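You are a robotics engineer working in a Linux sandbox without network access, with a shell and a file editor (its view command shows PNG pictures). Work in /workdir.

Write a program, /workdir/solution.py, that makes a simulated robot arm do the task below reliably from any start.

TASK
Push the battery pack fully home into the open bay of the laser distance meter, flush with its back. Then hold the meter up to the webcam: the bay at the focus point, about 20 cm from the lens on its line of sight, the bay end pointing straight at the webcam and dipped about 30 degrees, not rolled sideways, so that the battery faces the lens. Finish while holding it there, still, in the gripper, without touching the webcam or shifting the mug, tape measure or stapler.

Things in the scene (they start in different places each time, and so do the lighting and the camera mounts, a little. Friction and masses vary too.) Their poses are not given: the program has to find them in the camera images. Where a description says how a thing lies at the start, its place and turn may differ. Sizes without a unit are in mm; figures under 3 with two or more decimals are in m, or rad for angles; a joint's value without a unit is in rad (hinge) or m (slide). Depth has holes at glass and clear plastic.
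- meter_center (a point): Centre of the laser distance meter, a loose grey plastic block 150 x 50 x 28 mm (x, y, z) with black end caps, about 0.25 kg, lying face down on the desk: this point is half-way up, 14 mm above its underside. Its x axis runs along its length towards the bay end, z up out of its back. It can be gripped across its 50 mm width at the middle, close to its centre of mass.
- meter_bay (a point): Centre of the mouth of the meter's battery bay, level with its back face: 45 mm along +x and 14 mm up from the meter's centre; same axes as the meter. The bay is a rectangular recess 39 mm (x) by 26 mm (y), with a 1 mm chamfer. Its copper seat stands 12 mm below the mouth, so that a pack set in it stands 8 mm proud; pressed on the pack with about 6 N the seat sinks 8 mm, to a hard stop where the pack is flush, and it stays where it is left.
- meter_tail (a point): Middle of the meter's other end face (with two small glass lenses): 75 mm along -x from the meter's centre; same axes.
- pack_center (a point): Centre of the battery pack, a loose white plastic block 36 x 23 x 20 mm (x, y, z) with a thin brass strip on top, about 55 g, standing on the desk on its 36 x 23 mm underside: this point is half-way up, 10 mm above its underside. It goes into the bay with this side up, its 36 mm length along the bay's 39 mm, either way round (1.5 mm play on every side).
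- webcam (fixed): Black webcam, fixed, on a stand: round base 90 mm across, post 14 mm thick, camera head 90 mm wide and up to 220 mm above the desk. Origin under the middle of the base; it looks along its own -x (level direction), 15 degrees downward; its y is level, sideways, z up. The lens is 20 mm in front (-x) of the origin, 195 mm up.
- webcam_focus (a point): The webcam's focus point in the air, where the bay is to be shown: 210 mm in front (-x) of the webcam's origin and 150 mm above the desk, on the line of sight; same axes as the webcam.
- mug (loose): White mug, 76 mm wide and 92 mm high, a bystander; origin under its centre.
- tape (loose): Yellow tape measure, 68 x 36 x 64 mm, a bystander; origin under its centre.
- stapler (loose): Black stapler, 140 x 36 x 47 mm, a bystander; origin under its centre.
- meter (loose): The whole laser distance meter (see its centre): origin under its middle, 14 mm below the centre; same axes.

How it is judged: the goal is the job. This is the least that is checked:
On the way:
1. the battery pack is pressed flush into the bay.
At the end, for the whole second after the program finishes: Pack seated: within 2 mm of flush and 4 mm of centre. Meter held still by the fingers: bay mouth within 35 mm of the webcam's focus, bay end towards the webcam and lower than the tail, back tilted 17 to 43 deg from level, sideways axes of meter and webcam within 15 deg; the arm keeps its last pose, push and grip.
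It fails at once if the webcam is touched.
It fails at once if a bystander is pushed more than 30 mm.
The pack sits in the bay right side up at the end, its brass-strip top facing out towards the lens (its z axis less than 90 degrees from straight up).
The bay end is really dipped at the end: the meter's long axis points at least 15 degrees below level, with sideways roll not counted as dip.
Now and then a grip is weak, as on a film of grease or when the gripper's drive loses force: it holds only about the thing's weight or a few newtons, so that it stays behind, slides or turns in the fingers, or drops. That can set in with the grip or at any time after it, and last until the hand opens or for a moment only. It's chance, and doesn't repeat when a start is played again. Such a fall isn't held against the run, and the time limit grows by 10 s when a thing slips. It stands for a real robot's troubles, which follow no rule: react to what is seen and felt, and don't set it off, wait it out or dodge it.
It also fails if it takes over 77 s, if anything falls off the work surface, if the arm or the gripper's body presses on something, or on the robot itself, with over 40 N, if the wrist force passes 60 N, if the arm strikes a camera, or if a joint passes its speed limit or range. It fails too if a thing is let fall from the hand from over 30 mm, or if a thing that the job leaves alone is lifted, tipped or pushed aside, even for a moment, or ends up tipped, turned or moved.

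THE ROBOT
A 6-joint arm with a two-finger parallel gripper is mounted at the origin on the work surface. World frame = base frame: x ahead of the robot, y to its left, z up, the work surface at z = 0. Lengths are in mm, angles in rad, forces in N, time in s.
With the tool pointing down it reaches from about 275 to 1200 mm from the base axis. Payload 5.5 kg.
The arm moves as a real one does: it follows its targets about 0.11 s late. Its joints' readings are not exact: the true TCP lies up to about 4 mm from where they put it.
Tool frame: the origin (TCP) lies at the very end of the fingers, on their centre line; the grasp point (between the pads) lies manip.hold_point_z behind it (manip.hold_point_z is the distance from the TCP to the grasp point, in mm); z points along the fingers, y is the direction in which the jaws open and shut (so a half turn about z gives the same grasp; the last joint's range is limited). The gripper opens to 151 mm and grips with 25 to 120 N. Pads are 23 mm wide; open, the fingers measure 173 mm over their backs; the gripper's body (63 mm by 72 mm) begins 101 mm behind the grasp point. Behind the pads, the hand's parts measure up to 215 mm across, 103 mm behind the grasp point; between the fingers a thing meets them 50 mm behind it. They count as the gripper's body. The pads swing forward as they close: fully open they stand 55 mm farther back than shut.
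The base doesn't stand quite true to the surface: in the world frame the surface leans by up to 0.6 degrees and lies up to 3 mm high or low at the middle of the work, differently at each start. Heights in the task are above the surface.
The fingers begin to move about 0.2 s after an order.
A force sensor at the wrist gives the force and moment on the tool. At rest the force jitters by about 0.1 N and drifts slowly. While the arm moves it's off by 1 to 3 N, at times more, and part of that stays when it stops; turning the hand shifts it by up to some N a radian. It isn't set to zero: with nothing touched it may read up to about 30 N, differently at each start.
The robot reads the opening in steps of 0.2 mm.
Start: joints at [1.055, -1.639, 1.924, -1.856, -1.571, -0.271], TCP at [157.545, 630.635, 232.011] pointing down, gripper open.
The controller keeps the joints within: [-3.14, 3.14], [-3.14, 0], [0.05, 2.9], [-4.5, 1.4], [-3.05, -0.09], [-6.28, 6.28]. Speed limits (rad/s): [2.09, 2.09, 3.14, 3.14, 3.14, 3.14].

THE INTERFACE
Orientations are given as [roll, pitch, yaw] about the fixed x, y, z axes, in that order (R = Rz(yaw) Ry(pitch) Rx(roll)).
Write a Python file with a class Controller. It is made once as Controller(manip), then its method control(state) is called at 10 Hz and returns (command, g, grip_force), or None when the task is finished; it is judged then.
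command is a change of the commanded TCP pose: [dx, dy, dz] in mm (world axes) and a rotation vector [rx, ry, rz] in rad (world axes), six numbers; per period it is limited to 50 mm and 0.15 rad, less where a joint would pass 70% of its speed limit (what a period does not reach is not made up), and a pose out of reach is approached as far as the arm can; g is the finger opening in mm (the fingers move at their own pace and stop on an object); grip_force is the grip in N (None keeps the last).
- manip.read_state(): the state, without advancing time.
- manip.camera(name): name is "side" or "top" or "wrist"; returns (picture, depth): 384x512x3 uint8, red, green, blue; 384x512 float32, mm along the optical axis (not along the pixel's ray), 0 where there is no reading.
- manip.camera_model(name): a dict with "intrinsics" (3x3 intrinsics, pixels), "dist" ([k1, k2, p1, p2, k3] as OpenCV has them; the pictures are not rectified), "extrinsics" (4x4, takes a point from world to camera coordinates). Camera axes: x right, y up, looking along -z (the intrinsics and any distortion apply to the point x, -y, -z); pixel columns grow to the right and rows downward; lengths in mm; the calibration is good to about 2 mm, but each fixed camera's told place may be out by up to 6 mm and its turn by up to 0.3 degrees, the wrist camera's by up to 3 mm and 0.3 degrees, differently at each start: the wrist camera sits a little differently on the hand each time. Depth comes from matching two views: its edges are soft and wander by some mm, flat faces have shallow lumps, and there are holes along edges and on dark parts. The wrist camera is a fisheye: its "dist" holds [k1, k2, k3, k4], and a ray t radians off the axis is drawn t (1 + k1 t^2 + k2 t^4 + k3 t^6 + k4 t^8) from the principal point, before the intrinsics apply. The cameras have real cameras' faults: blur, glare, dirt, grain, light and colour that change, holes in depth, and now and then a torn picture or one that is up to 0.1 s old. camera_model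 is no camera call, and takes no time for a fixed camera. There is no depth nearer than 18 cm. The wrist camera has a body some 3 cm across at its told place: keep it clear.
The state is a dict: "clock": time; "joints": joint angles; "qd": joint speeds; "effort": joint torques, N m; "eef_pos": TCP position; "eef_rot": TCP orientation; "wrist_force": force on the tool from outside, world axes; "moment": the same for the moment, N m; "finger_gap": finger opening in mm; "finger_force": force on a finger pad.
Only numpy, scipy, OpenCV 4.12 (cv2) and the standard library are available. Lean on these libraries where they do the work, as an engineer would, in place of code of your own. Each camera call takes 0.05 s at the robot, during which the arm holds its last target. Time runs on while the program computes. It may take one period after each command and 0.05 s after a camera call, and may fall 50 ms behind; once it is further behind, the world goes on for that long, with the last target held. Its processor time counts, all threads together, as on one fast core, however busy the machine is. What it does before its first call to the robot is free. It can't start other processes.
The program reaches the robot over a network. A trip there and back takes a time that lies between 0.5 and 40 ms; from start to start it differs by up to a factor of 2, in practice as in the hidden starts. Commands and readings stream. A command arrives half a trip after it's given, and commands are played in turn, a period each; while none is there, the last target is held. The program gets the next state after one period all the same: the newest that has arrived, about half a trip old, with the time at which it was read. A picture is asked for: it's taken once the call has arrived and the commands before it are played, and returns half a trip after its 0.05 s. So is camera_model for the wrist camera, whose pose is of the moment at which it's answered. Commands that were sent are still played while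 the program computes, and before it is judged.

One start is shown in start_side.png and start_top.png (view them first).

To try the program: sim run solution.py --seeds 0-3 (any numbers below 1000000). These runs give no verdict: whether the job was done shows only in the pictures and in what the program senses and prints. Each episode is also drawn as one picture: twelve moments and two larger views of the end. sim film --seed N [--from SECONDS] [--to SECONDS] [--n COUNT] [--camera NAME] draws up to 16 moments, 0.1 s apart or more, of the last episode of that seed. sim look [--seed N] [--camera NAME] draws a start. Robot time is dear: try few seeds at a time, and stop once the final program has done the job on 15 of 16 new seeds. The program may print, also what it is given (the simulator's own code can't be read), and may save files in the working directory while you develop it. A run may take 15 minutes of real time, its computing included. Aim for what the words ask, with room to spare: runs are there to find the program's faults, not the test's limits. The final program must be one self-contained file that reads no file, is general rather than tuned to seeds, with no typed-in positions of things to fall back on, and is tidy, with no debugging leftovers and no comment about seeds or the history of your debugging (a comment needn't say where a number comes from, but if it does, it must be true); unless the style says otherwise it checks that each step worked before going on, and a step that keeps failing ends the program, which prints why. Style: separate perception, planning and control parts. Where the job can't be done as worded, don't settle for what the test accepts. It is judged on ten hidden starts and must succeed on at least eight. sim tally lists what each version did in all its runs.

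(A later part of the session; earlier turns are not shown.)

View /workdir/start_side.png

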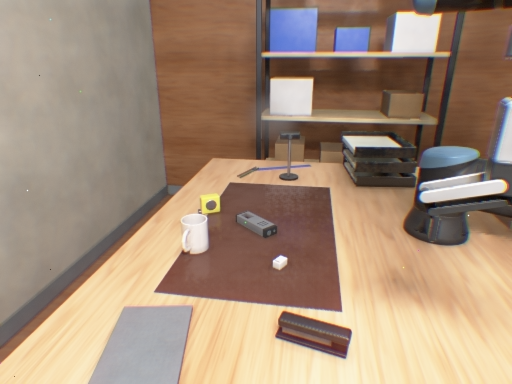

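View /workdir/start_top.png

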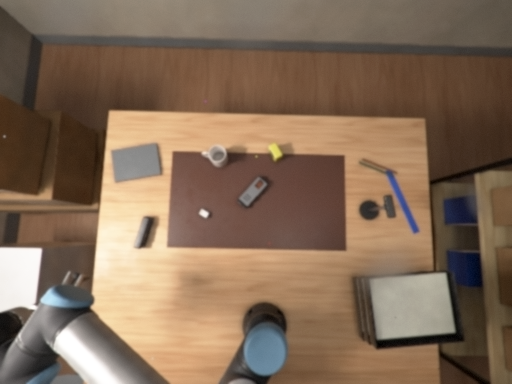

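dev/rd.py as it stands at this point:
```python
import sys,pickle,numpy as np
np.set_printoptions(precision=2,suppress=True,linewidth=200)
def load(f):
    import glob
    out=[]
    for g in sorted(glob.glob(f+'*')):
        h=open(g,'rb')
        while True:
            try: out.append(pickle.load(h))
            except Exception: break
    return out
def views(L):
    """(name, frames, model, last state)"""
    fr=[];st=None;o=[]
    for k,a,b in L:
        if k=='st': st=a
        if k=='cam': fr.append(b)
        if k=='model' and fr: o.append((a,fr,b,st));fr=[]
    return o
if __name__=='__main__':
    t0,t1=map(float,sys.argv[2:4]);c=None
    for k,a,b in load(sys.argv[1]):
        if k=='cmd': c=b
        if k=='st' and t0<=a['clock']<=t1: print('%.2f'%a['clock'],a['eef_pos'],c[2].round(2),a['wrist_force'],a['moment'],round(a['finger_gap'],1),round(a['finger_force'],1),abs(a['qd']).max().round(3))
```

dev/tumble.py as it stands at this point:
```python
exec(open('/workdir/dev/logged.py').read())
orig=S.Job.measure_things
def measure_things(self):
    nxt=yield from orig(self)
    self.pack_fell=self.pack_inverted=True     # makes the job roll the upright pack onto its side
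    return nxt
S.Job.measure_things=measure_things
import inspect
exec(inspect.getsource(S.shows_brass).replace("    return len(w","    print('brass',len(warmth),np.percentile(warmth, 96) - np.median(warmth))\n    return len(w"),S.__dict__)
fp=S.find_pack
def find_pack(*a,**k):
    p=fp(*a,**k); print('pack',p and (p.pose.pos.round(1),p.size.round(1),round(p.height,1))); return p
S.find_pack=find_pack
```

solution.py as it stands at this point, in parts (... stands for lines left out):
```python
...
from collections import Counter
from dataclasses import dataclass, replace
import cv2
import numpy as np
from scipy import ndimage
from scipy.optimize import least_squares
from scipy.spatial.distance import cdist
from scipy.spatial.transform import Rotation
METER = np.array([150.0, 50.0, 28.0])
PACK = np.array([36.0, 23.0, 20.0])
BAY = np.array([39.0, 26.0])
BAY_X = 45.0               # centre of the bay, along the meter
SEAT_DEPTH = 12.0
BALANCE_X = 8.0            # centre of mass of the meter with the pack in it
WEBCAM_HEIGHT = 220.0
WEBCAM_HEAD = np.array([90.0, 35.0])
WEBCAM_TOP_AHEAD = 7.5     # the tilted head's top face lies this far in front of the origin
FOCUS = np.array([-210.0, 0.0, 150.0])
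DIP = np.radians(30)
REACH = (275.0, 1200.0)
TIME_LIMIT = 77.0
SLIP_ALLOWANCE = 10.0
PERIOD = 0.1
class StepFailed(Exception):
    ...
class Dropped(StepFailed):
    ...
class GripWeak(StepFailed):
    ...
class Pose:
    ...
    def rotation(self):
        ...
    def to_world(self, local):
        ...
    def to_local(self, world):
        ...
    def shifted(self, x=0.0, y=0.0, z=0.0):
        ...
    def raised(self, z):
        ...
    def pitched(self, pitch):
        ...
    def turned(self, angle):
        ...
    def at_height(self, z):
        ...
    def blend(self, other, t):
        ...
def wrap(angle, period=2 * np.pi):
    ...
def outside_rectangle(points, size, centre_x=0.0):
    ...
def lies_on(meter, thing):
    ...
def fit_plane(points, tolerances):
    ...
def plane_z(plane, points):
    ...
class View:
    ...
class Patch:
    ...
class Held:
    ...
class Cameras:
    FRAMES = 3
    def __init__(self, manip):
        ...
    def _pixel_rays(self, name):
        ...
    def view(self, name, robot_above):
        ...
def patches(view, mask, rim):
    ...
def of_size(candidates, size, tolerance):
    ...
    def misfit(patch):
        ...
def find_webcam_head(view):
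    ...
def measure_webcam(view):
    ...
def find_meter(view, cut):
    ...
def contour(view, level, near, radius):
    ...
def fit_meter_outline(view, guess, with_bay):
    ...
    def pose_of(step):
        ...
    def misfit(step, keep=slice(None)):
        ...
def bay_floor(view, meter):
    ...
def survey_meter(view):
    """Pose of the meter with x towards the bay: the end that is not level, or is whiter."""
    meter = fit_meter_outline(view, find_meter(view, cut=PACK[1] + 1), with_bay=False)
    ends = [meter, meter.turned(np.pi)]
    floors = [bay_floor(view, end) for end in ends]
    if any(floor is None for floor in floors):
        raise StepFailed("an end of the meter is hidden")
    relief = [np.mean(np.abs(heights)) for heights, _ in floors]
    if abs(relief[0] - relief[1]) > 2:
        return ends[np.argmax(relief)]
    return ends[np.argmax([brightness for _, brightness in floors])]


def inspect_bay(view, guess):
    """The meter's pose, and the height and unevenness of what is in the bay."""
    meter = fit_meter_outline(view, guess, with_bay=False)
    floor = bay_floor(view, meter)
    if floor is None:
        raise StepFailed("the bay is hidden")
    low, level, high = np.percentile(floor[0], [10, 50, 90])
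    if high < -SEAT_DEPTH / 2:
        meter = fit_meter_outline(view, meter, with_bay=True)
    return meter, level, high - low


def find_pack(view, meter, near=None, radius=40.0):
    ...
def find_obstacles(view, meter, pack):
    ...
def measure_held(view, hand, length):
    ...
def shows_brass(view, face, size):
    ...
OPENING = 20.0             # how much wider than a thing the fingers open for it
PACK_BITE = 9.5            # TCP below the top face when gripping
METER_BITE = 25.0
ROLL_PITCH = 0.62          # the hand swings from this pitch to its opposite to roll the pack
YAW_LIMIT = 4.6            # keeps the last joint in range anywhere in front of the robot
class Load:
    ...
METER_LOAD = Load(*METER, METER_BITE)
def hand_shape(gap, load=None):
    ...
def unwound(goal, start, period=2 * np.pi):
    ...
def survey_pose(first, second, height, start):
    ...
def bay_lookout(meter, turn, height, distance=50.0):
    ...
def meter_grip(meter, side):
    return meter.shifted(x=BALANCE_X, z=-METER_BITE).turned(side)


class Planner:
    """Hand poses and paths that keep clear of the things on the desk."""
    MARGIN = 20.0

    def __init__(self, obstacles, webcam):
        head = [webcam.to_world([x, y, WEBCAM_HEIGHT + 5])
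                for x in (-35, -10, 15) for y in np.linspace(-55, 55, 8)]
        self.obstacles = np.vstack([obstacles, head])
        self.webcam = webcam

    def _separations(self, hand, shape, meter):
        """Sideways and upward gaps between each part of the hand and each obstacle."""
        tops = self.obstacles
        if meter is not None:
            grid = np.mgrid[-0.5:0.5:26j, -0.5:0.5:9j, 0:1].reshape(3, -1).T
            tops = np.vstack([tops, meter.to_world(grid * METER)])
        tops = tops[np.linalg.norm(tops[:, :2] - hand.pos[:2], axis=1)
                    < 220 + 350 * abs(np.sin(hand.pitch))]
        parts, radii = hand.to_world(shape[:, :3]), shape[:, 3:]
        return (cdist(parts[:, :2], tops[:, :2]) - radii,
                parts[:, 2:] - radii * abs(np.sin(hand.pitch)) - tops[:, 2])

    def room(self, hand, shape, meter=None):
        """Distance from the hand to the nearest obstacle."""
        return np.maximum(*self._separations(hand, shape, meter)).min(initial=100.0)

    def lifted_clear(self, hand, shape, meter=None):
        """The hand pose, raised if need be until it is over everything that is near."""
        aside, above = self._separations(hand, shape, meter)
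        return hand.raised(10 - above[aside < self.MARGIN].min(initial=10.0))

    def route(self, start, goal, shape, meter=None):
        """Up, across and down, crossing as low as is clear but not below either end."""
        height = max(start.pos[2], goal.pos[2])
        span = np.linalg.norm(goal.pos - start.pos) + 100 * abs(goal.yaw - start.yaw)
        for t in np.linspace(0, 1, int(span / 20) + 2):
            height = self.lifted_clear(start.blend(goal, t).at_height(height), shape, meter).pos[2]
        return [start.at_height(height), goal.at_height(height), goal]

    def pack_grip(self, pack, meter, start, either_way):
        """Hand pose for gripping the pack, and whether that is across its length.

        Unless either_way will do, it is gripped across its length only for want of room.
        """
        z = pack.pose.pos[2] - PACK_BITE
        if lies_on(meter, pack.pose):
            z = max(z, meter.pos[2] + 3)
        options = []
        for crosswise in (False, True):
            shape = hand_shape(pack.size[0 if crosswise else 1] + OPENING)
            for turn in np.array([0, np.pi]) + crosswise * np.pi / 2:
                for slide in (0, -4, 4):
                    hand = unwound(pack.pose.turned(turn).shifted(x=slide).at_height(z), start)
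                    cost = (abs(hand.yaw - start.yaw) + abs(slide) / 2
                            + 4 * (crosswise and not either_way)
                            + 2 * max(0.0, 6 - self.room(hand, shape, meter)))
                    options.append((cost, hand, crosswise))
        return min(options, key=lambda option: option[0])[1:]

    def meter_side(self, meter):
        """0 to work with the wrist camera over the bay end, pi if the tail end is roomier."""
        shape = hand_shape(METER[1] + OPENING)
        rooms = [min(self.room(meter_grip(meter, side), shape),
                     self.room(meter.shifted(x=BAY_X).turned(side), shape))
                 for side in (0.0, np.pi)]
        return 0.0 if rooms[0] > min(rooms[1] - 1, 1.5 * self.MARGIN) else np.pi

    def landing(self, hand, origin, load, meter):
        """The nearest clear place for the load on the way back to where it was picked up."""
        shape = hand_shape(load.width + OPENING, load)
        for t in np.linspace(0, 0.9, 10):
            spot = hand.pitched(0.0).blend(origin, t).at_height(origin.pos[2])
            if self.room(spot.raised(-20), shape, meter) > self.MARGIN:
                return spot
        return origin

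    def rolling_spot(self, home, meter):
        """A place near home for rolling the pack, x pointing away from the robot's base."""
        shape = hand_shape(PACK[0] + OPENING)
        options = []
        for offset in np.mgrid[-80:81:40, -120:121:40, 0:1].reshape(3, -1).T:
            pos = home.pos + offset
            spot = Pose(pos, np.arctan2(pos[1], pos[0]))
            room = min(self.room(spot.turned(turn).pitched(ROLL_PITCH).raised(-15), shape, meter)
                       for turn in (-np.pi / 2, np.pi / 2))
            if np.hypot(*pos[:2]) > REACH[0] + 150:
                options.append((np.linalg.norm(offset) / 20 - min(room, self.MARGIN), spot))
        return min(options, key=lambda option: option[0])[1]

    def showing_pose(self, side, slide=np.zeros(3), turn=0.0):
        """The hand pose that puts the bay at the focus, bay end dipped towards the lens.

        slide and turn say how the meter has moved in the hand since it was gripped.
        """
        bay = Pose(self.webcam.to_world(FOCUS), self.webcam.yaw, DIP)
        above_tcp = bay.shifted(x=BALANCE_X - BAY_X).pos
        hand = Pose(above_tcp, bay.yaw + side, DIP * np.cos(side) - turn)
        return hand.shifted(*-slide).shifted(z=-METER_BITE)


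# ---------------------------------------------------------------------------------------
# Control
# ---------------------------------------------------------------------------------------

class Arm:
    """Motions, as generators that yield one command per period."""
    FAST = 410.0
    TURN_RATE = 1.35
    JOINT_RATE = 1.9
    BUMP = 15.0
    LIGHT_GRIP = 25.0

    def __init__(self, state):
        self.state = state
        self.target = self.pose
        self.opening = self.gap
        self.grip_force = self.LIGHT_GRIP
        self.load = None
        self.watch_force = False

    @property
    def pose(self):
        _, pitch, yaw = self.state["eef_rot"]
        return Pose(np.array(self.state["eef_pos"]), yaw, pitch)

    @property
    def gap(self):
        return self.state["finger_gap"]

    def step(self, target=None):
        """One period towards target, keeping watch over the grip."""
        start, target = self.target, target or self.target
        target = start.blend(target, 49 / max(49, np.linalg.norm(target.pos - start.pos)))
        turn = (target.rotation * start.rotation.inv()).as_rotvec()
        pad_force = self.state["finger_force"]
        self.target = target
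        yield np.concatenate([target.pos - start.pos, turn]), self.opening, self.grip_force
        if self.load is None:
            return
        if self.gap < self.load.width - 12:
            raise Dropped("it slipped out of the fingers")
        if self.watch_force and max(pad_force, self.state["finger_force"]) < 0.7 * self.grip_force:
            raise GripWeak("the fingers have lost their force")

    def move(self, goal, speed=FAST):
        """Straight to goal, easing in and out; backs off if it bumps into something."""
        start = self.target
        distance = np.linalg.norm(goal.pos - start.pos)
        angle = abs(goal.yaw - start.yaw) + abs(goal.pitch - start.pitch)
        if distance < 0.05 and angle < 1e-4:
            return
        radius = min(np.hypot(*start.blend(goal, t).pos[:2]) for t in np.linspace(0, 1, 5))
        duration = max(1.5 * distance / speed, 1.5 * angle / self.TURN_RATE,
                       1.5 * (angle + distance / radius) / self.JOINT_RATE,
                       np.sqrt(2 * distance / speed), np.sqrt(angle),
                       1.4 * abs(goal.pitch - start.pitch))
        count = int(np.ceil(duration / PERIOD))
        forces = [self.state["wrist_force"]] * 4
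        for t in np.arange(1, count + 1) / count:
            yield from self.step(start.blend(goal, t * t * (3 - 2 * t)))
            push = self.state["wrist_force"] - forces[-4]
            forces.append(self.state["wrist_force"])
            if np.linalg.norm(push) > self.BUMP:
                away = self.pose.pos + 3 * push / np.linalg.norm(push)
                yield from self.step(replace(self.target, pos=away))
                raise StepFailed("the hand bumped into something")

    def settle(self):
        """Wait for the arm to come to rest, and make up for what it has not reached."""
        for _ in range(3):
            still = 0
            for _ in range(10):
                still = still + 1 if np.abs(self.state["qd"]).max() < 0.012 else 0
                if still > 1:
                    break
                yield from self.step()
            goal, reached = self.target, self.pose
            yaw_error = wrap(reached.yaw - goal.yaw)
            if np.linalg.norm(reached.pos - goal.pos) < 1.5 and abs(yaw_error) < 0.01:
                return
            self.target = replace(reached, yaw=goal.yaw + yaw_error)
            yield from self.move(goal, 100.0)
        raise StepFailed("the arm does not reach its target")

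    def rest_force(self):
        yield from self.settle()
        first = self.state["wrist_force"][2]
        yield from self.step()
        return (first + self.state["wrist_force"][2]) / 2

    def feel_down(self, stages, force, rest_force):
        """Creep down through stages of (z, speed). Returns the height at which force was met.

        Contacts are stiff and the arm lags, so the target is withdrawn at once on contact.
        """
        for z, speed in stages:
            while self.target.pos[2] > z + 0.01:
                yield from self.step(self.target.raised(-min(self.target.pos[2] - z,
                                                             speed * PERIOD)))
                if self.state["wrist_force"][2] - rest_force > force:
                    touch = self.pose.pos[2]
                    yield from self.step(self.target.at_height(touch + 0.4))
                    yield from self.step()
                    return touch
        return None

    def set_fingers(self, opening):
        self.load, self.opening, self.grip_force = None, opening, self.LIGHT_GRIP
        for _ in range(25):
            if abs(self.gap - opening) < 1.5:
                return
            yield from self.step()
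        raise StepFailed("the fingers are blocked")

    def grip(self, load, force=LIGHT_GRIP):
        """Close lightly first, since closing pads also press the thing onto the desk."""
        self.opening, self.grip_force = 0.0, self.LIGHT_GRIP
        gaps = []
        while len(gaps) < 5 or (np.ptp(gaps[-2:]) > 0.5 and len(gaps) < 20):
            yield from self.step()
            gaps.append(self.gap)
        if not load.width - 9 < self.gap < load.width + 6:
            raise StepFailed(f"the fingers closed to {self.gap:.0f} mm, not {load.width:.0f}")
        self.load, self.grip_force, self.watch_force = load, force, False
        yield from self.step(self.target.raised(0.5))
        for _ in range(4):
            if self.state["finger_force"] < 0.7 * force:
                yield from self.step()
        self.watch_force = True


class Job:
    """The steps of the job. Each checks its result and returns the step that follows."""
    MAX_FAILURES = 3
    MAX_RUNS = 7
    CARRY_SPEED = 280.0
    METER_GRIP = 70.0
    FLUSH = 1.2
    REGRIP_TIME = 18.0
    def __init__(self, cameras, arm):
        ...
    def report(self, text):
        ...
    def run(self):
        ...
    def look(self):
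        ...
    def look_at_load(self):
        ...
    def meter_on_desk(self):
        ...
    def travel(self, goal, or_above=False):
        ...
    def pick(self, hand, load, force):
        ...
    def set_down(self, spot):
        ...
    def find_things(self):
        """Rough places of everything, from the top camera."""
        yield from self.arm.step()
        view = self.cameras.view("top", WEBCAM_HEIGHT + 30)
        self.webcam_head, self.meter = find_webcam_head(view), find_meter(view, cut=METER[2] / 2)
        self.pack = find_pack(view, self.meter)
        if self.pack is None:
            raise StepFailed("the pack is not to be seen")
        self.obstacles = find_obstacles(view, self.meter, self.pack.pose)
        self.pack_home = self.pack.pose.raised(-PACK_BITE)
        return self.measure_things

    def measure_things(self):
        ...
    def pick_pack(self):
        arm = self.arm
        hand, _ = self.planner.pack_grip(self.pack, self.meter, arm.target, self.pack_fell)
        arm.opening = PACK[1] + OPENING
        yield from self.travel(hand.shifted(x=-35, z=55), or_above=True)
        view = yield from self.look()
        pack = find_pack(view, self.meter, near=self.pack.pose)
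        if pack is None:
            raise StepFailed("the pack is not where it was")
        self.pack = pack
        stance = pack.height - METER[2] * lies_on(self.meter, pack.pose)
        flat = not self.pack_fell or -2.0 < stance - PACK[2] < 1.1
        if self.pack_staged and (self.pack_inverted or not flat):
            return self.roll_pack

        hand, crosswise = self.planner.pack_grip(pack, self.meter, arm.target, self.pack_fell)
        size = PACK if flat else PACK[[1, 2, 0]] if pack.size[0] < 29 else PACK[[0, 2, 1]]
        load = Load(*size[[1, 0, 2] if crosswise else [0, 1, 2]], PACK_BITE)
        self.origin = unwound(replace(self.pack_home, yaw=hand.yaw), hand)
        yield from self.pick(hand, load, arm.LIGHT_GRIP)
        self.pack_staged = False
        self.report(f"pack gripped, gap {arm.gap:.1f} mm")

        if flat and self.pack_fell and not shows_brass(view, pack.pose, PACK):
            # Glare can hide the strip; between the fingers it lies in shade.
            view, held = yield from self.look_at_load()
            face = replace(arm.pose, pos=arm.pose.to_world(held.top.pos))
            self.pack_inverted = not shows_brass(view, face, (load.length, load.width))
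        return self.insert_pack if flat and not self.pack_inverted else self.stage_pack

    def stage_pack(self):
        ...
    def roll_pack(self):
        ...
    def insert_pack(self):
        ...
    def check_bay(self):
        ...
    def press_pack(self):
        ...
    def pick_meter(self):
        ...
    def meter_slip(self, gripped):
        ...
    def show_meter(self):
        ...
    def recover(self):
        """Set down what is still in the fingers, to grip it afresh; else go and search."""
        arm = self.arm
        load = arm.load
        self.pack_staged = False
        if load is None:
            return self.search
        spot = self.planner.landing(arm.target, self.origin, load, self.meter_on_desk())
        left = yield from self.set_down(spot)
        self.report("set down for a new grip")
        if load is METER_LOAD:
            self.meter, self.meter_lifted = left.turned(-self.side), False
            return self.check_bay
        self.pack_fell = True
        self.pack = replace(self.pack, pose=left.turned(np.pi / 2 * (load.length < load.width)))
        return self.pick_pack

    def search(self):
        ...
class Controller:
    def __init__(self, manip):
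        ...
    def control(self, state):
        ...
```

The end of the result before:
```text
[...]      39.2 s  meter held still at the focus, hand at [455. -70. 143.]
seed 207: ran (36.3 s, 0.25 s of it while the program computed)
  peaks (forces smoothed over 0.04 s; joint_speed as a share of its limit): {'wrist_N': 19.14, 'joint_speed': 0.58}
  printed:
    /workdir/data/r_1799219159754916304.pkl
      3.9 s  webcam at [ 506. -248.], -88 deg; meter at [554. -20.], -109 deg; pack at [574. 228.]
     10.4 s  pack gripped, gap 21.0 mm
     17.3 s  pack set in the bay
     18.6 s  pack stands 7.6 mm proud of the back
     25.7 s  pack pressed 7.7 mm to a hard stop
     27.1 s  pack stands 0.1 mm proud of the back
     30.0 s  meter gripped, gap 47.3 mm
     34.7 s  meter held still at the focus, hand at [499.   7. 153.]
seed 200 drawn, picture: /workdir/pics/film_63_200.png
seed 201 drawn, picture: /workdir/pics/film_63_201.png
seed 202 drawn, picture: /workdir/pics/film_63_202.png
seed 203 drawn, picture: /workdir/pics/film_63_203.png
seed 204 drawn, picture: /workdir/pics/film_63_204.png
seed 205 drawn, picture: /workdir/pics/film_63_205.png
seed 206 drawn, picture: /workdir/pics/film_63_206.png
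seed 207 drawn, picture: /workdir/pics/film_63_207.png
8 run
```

```bash
cd /workdir; cat > dev/v9.py <<'E'
import sys,glob,numpy as np,cv2
sys.path[:0]=['dev','.'];import rd,off,solution as S
C=None;ims=[]
for f in sorted(glob.glob('data/r_*.pkl')):
    L=rd.load(f);st=[a for k,a,b in L if k=='st'];V=rd.views(L)
    t=np.array([s['clock'] for s in st]);Fw=np.array([s['wrist_force'] for s in st]);ff=np.array([s['finger_force'] for s in st]);g=np.array([s['finger_gap'] for s in st])
    d=np.linalg.norm(Fw[4:]-Fw[:-4],axis=1)
    print(f[-12:],'jumps>4.5N at',[(round(float(t[i+4]),1),round(float(d[i]))) for i in np.where(d>4.5)[0] if d[i]==d[max(0,i-8):i+8].max()])
    held=np.where((ff>20)&(g<40))[0];e=held[-1];w=Fw[e-22:e];print('   insertion force range',np.ptp(w,axis=0).round(1))
    if C is None: F=off.Fake({n:m for k,n,m in L if k=='model'});C=S.Cameras(F)
    n,fr,m,s=V[-1];ims.append(cv2.resize(fr[0][0][110:260,205:315,::-1],None,fx=2,fy=2,interpolation=cv2.INTER_CUBIC))
    o=[]
    for n,fr,m,s in V[-4:]:
        F.models[n]=m;F.fr=list(fr);h=S.measure_held(C.view(n,s['eef_pos'][2]-16),off.hand(s),150);o.append((round(float(h.front),1),round(float(h.top.pos[2]),1),round(float(np.degrees(h.top.pitch)),1)))
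    print('   held',o)
cv2.imwrite('pics/t.png',np.hstack(ims))
E
python3 dev/v9.py
```

View /workdir/pics/t.png

View /workdir/pics/film_63_205.png

```text
06535511.pkl jumps>4.5N at [(11.8, 7), (25.7, 5), (28.6, 16), (33.4, 12)]
   insertion force range [0.6 0.7 0.6]
   held [(66.1, 24.3, -0.2), (66.1, 24.4, -0.1), (66.0, 24.4, -0.1), (66.0, 24.3, -0.1)]
09558703.pkl jumps>4.5N at [(10.8, 6), (23.4, 5), (26.6, 17), (31.4, 11)]
   insertion force range [0.6 0.6 0.7]
   held [(66.1, 24.2, 0.1), (65.9, 24.3, 0.0), (65.7, 24.3, 0.1), (66.0, 24.2, 0.0)]
11030607.pkl jumps>4.5N at [(11.3, 6), (26.7, 16), (31.4, 10)]
   insertion force range [0.7 0.7 0.5]
   held [(66.2, 24.7, -0.0), (66.1, 24.6, 0.1), (66.0, 24.6, 0.0), (66.0, 24.6, 0.2)]
19733640.pkl jumps>4.5N at [(23.7, 5), (26.6, 18), (31.3, 9)]
   insertion force range [0.6 0.8 0.7]
   held [(65.3, 24.3, -0.4), (65.7, 24.2, -0.4), (65.4, 24.3, -0.4), (65.7, 24.2, -0.5)]
15828800.pkl jumps>4.5N at [(11.7, 6), (23.2, 5), (26.4, 17), (31.1, 10)]
   insertion force range [0.8 0.8 0.7]
   held [(66.1, 24.5, 0.3), (66.2, 24.5, 0.3), (66.3, 24.5, 0.3), (66.3, 24.5, 0.4)]
12094921.pkl jumps>4.5N at [(10.9, 12), (27.3, 5), (30.4, 17), (35.1, 10)]
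   insertion force range [0.6 0.5 0.6]
   held [(66.2, 24.1, 0.3), (66.5, 24.1, 0.2), (66.3, 24.1, 0.1), (66.3, 24.0, 0.2)]
48812806.pkl jumps>4.5N at [(11.4, 6), (24.7, 5), (28.3, 17), (33.0, 10)]
   insertion force range [0.8 0.6 0.6]
   held [(66.0, 24.6, 0.4), (65.9, 24.5, 0.3), (65.9, 24.5, 0.4), (65.9, 24.5, 0.3)]
54916304.pkl jumps>4.5N at [(10.6, 7), (22.4, 5), (26.0, 20), (30.7, 12)]
   insertion force range [0.5 0.6 0.8]
   held [(65.4, 23.8, -0.4), (65.3, 23.8, -0.4), (65.3, 23.8, -0.3), (65.3, 23.8, -0.4)]
```

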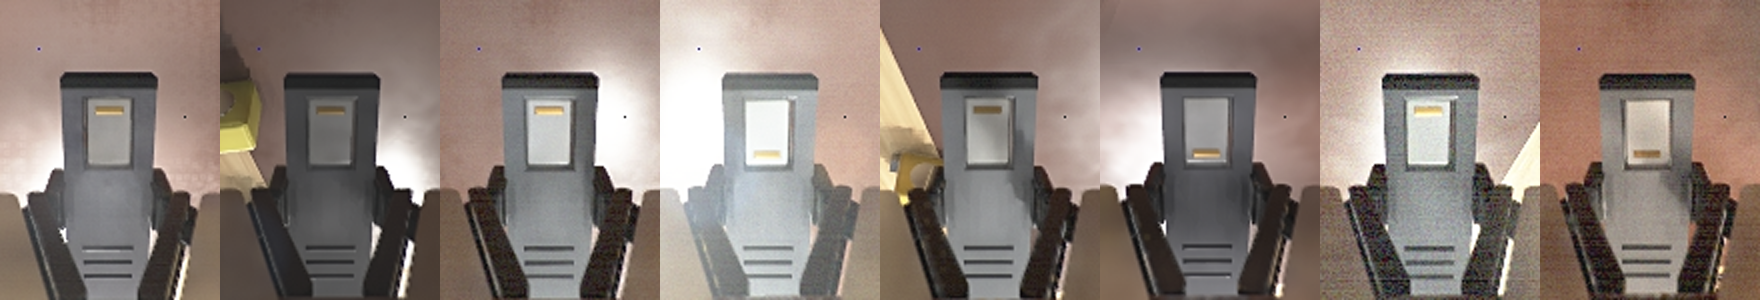

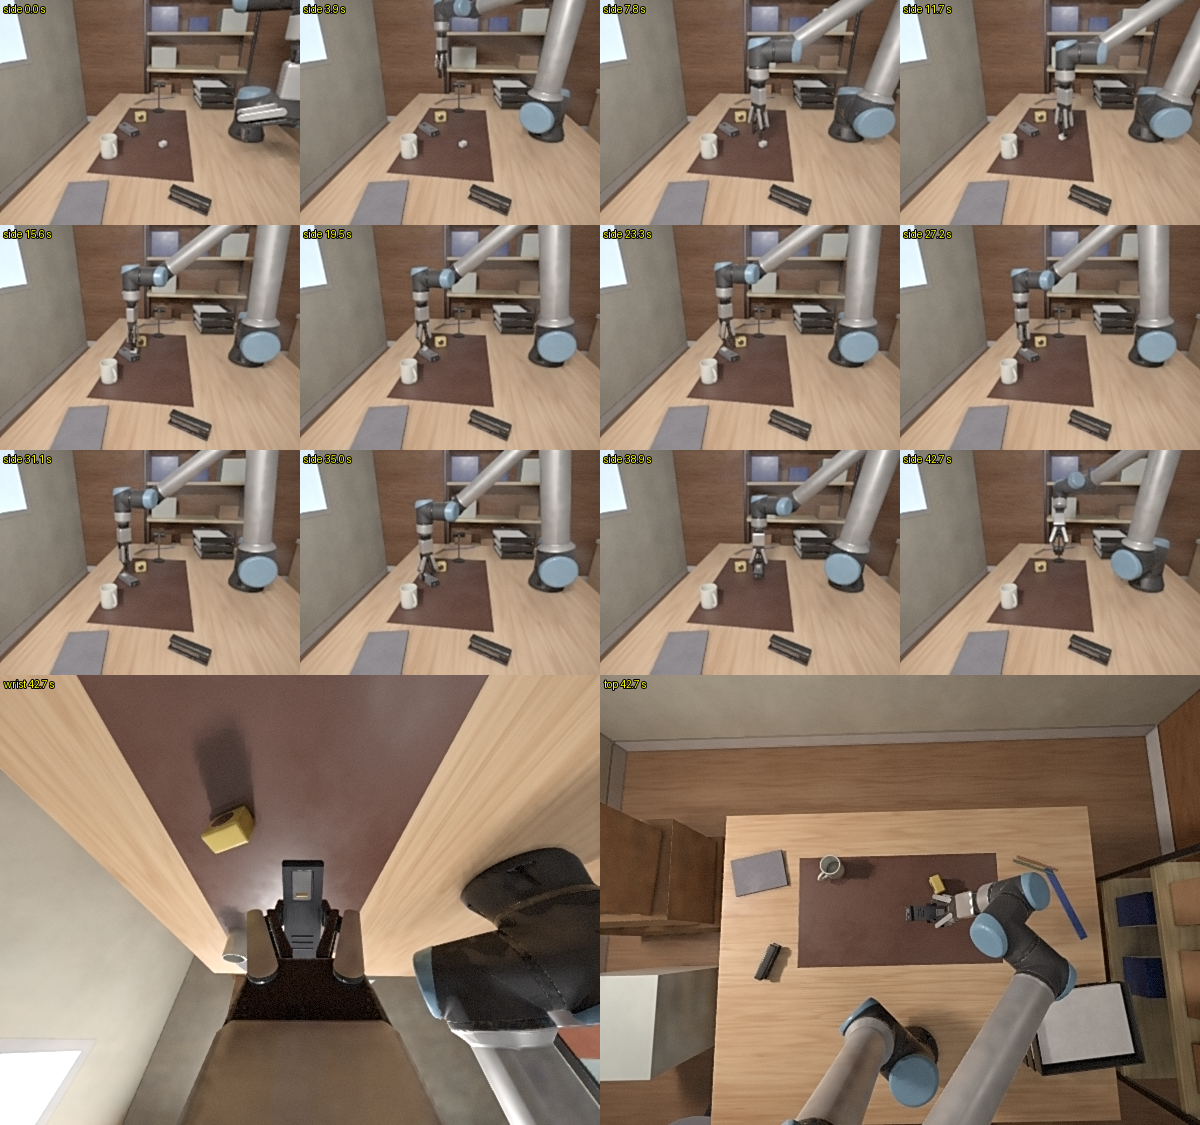

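```bash
cd /workdir; python3 - <<'E'
s=open('solution.py').read()
def rep(a,b):
    global s
    assert s.count(a)==1,(s.count(a),a)
    s=s.replace(a,b)
def between(a,b,new):
    global s
    i=s.index(a);j=s.index(b,i);s=s[:i]+new+s[j:]
rep('''            forces.append(self.state["wrist_force"])
''','''            push[2] = max(push[2], 0.0)    # lifting off takes force away, and is no bump
            forces.append(self.state["wrist_force"])
''')
rep('''    """Pose of the meter with x towards the bay: the end that is not level, or is whiter."""''',
'''    """Pose of the meter with x towards the bay: the end that is sunk, else raised, else whiter."""''')
between('    relief = [np.mean','def inspect_bay','''    levels = [np.median(heights) for heights, _ in floors]
    if min(levels) < -SEAT_DEPTH / 2:
        return ends[np.argmin(levels)]
    if max(levels) > 3:
        return ends[np.argmax(levels)]
    return ends[np.argmax([brightness for _, brightness in floors])]


''')
rep("MAX_FAILURES = 3","MAX_FAILURES = 4")
rep("        self.pack_home = self.pack.pose.raised(-PACK_BITE)\n","")
rep('''        self.origin = unwound(replace(self.pack_home, yaw=hand.yaw), hand)
''','''        self.pack_home = self.pack_home or hand
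        self.origin = unwound(self.pack_home, hand, np.pi)
''')
rep('''        self.pack_staged = False
        self.report(f"pack gripped''','''        self.pack_staged = self.pack_inverted = False
        self.report(f"pack gripped''')
open('solution.py','w').write(s)
E
cat > dev/fa.py <<'E'
exec(open('/workdir/dev/logged.py').read())
Base=Controller
class Controller(Base):
    """Fakes a loss of finger force: once carrying the pack, once with the meter up high."""
    n=0;m=0
    def control(s,st):
        a=s.arm
        if a and a.load is not None and a.load is not S.METER_LOAD:
            s.n+=1
            if 22<s.n<26: st=dict(st,finger_force=3.0)
        if a and a.load is S.METER_LOAD and st['eef_pos'][2]>130:
            s.m+=1
            if s.m<4: st=dict(st,finger_force=3.0)
        return super().control(st)
E
cat > dev/fb.py <<'E'
exec(open('/workdir/dev/logged.py').read())
Base=Controller
mh=S.measure_held;calls=[0]
def measure_held(v,h,l):
    r=mh(v,h,l);calls[0]+=1
    if calls[0]==1: Controller.go=True
    if l<50 and calls[0]>1 and not Controller.off and np.isfinite(h.pos[2]) and h.pos[2]>40:
        Controller.off=True;r.top=r.top.shifted(y=4);print('inject 4 mm error')
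    return r
S.measure_held=measure_held
class Controller(Base):
    """Lets the pack go over the meter, then spoils one insertion."""
    go=off=False;k=0
    def control(s,st):
        c=super().control(st)
        if Controller.go and s.k<3:
            s.k+=1;c=(c[0],30,c[2]);print('inject drop',st['eef_pos'].round())
        return c
E
rm data/r_*; sim run dev/fa.py --seeds 208; sim run dev/fb.py --seeds 209,210
```

```text
seed 208: ran (63.31 s, 0.12 s of it while the program computed)
  peaks (forces smoothed over 0.04 s; joint_speed as a share of its limit): {'wrist_N': 18.7, 'joint_speed': 0.51}
  printed:
    /workdir/data/r_1799219350469694322.pkl
      4.5 s  webcam at [ 459. -361.], -79 deg; meter at [626.  94.], -53 deg; pack at [478. 368.]
     11.5 s  pack gripped, gap 21.0 mm
     13.8 s  insert_pack failed: the fingers have lost their force
     18.1 s  set down for a new grip
     22.6 s  pack gripped, gap 21.0 mm
     29.9 s  pack set in the bay
     31.1 s  pack stands 7.5 mm proud of the back
     38.8 s  pack pressed 7.7 mm to a hard stop
     40.2 s  pack stands -0.1 mm proud of the back
     43.1 s  meter gripped, gap 47.3 mm
     48.2 s  show_meter failed: the fingers have lost their force
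     53.5 s  set down for a new grip
     54.7 s  pack stands 0.1 mm proud of the back
     57.6 s  meter gripped, gap 47.3 mm
     61.7 s  meter held still at the focus, hand at [ 408. -112.  151.]
seed 208 drawn, picture: /workdir/pics/film_64_208.png
1 run
seed 209: ran (52.35 s, 0.59 s of it while the program computed)
  peaks (forces smoothed over 0.04 s; joint_speed as a share of its limit): {'wrist_N': 17.51, 'joint_speed': 0.63}
  printed:
    /workdir/data/r_1799219478704440310.pkl
      4.1 s  webcam at [ 488. -358.], -78 deg; meter at [459.  82.], -64 deg; pack at [522. 323.]
     10.9 s  pack gripped, gap 21.0 mm
    inject drop [457.  86.  56.]
    inject drop [457.  86.  55.]
    inject drop [458.  85.  55.]
     15.5 s  insert_pack failed: it slipped out of the fingers
     18.2 s  pack found at [467.  84.  51.]
     22.8 s  pack gripped, gap 21.0 mm
    inject 4 mm error
     26.8 s  pack caught on the rim of the bay
     32.7 s  pack set in the bay
     34.0 s  pack stands 7.6 mm proud of the back
     41.2 s  pack pressed 7.6 mm to a hard stop
     42.6 s  pack stands 0.0 mm proud of the back
     45.6 s  meter gripped, gap 47.6 mm
     50.8 s  meter held still at the focus, hand at [ 434. -109.  152.]
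seed 210: ran (52.42 s, 0.21 s of it while the program computed)
  peaks (forces smoothed over 0.04 s; joint_speed as a share of its limit): {'wrist_N': 16.27, 'joint_speed': 0.52}
  printed:
    /workdir/data/r_1799219478657147282.pkl
      4.2 s  webcam at [ 628. -313.], -78 deg; meter at [501. -55.], -95 deg; pack at [366. 273.]
     11.0 s  pack gripped, gap 21.3 mm
    inject drop [501. -50.  50.]
    inject drop [501. -50.  50.]
    inject drop [501. -52.  50.]
     16.5 s  insert_pack failed: it slipped out of the fingers
     19.3 s  pack found at [498. -55.  46.]
     24.0 s  pack gripped, gap 21.3 mm
    inject 4 mm error
     27.9 s  pack caught on the rim of the bay
     34.0 s  pack set in the bay
     35.3 s  pack stands 7.8 mm proud of the back
     41.7 s  pack pressed 7.7 mm to a hard stop
     43.1 s  pack stands 0.1 mm proud of the back
     46.0 s  meter gripped, gap 47.6 mm
     50.8 s  meter held still at the focus, hand at [573. -64. 146.]
seed 209 drawn, picture: /workdir/pics/film_66_209.png
seed 210 drawn, picture: /workdir/pics/film_66_210.png
2 run
```

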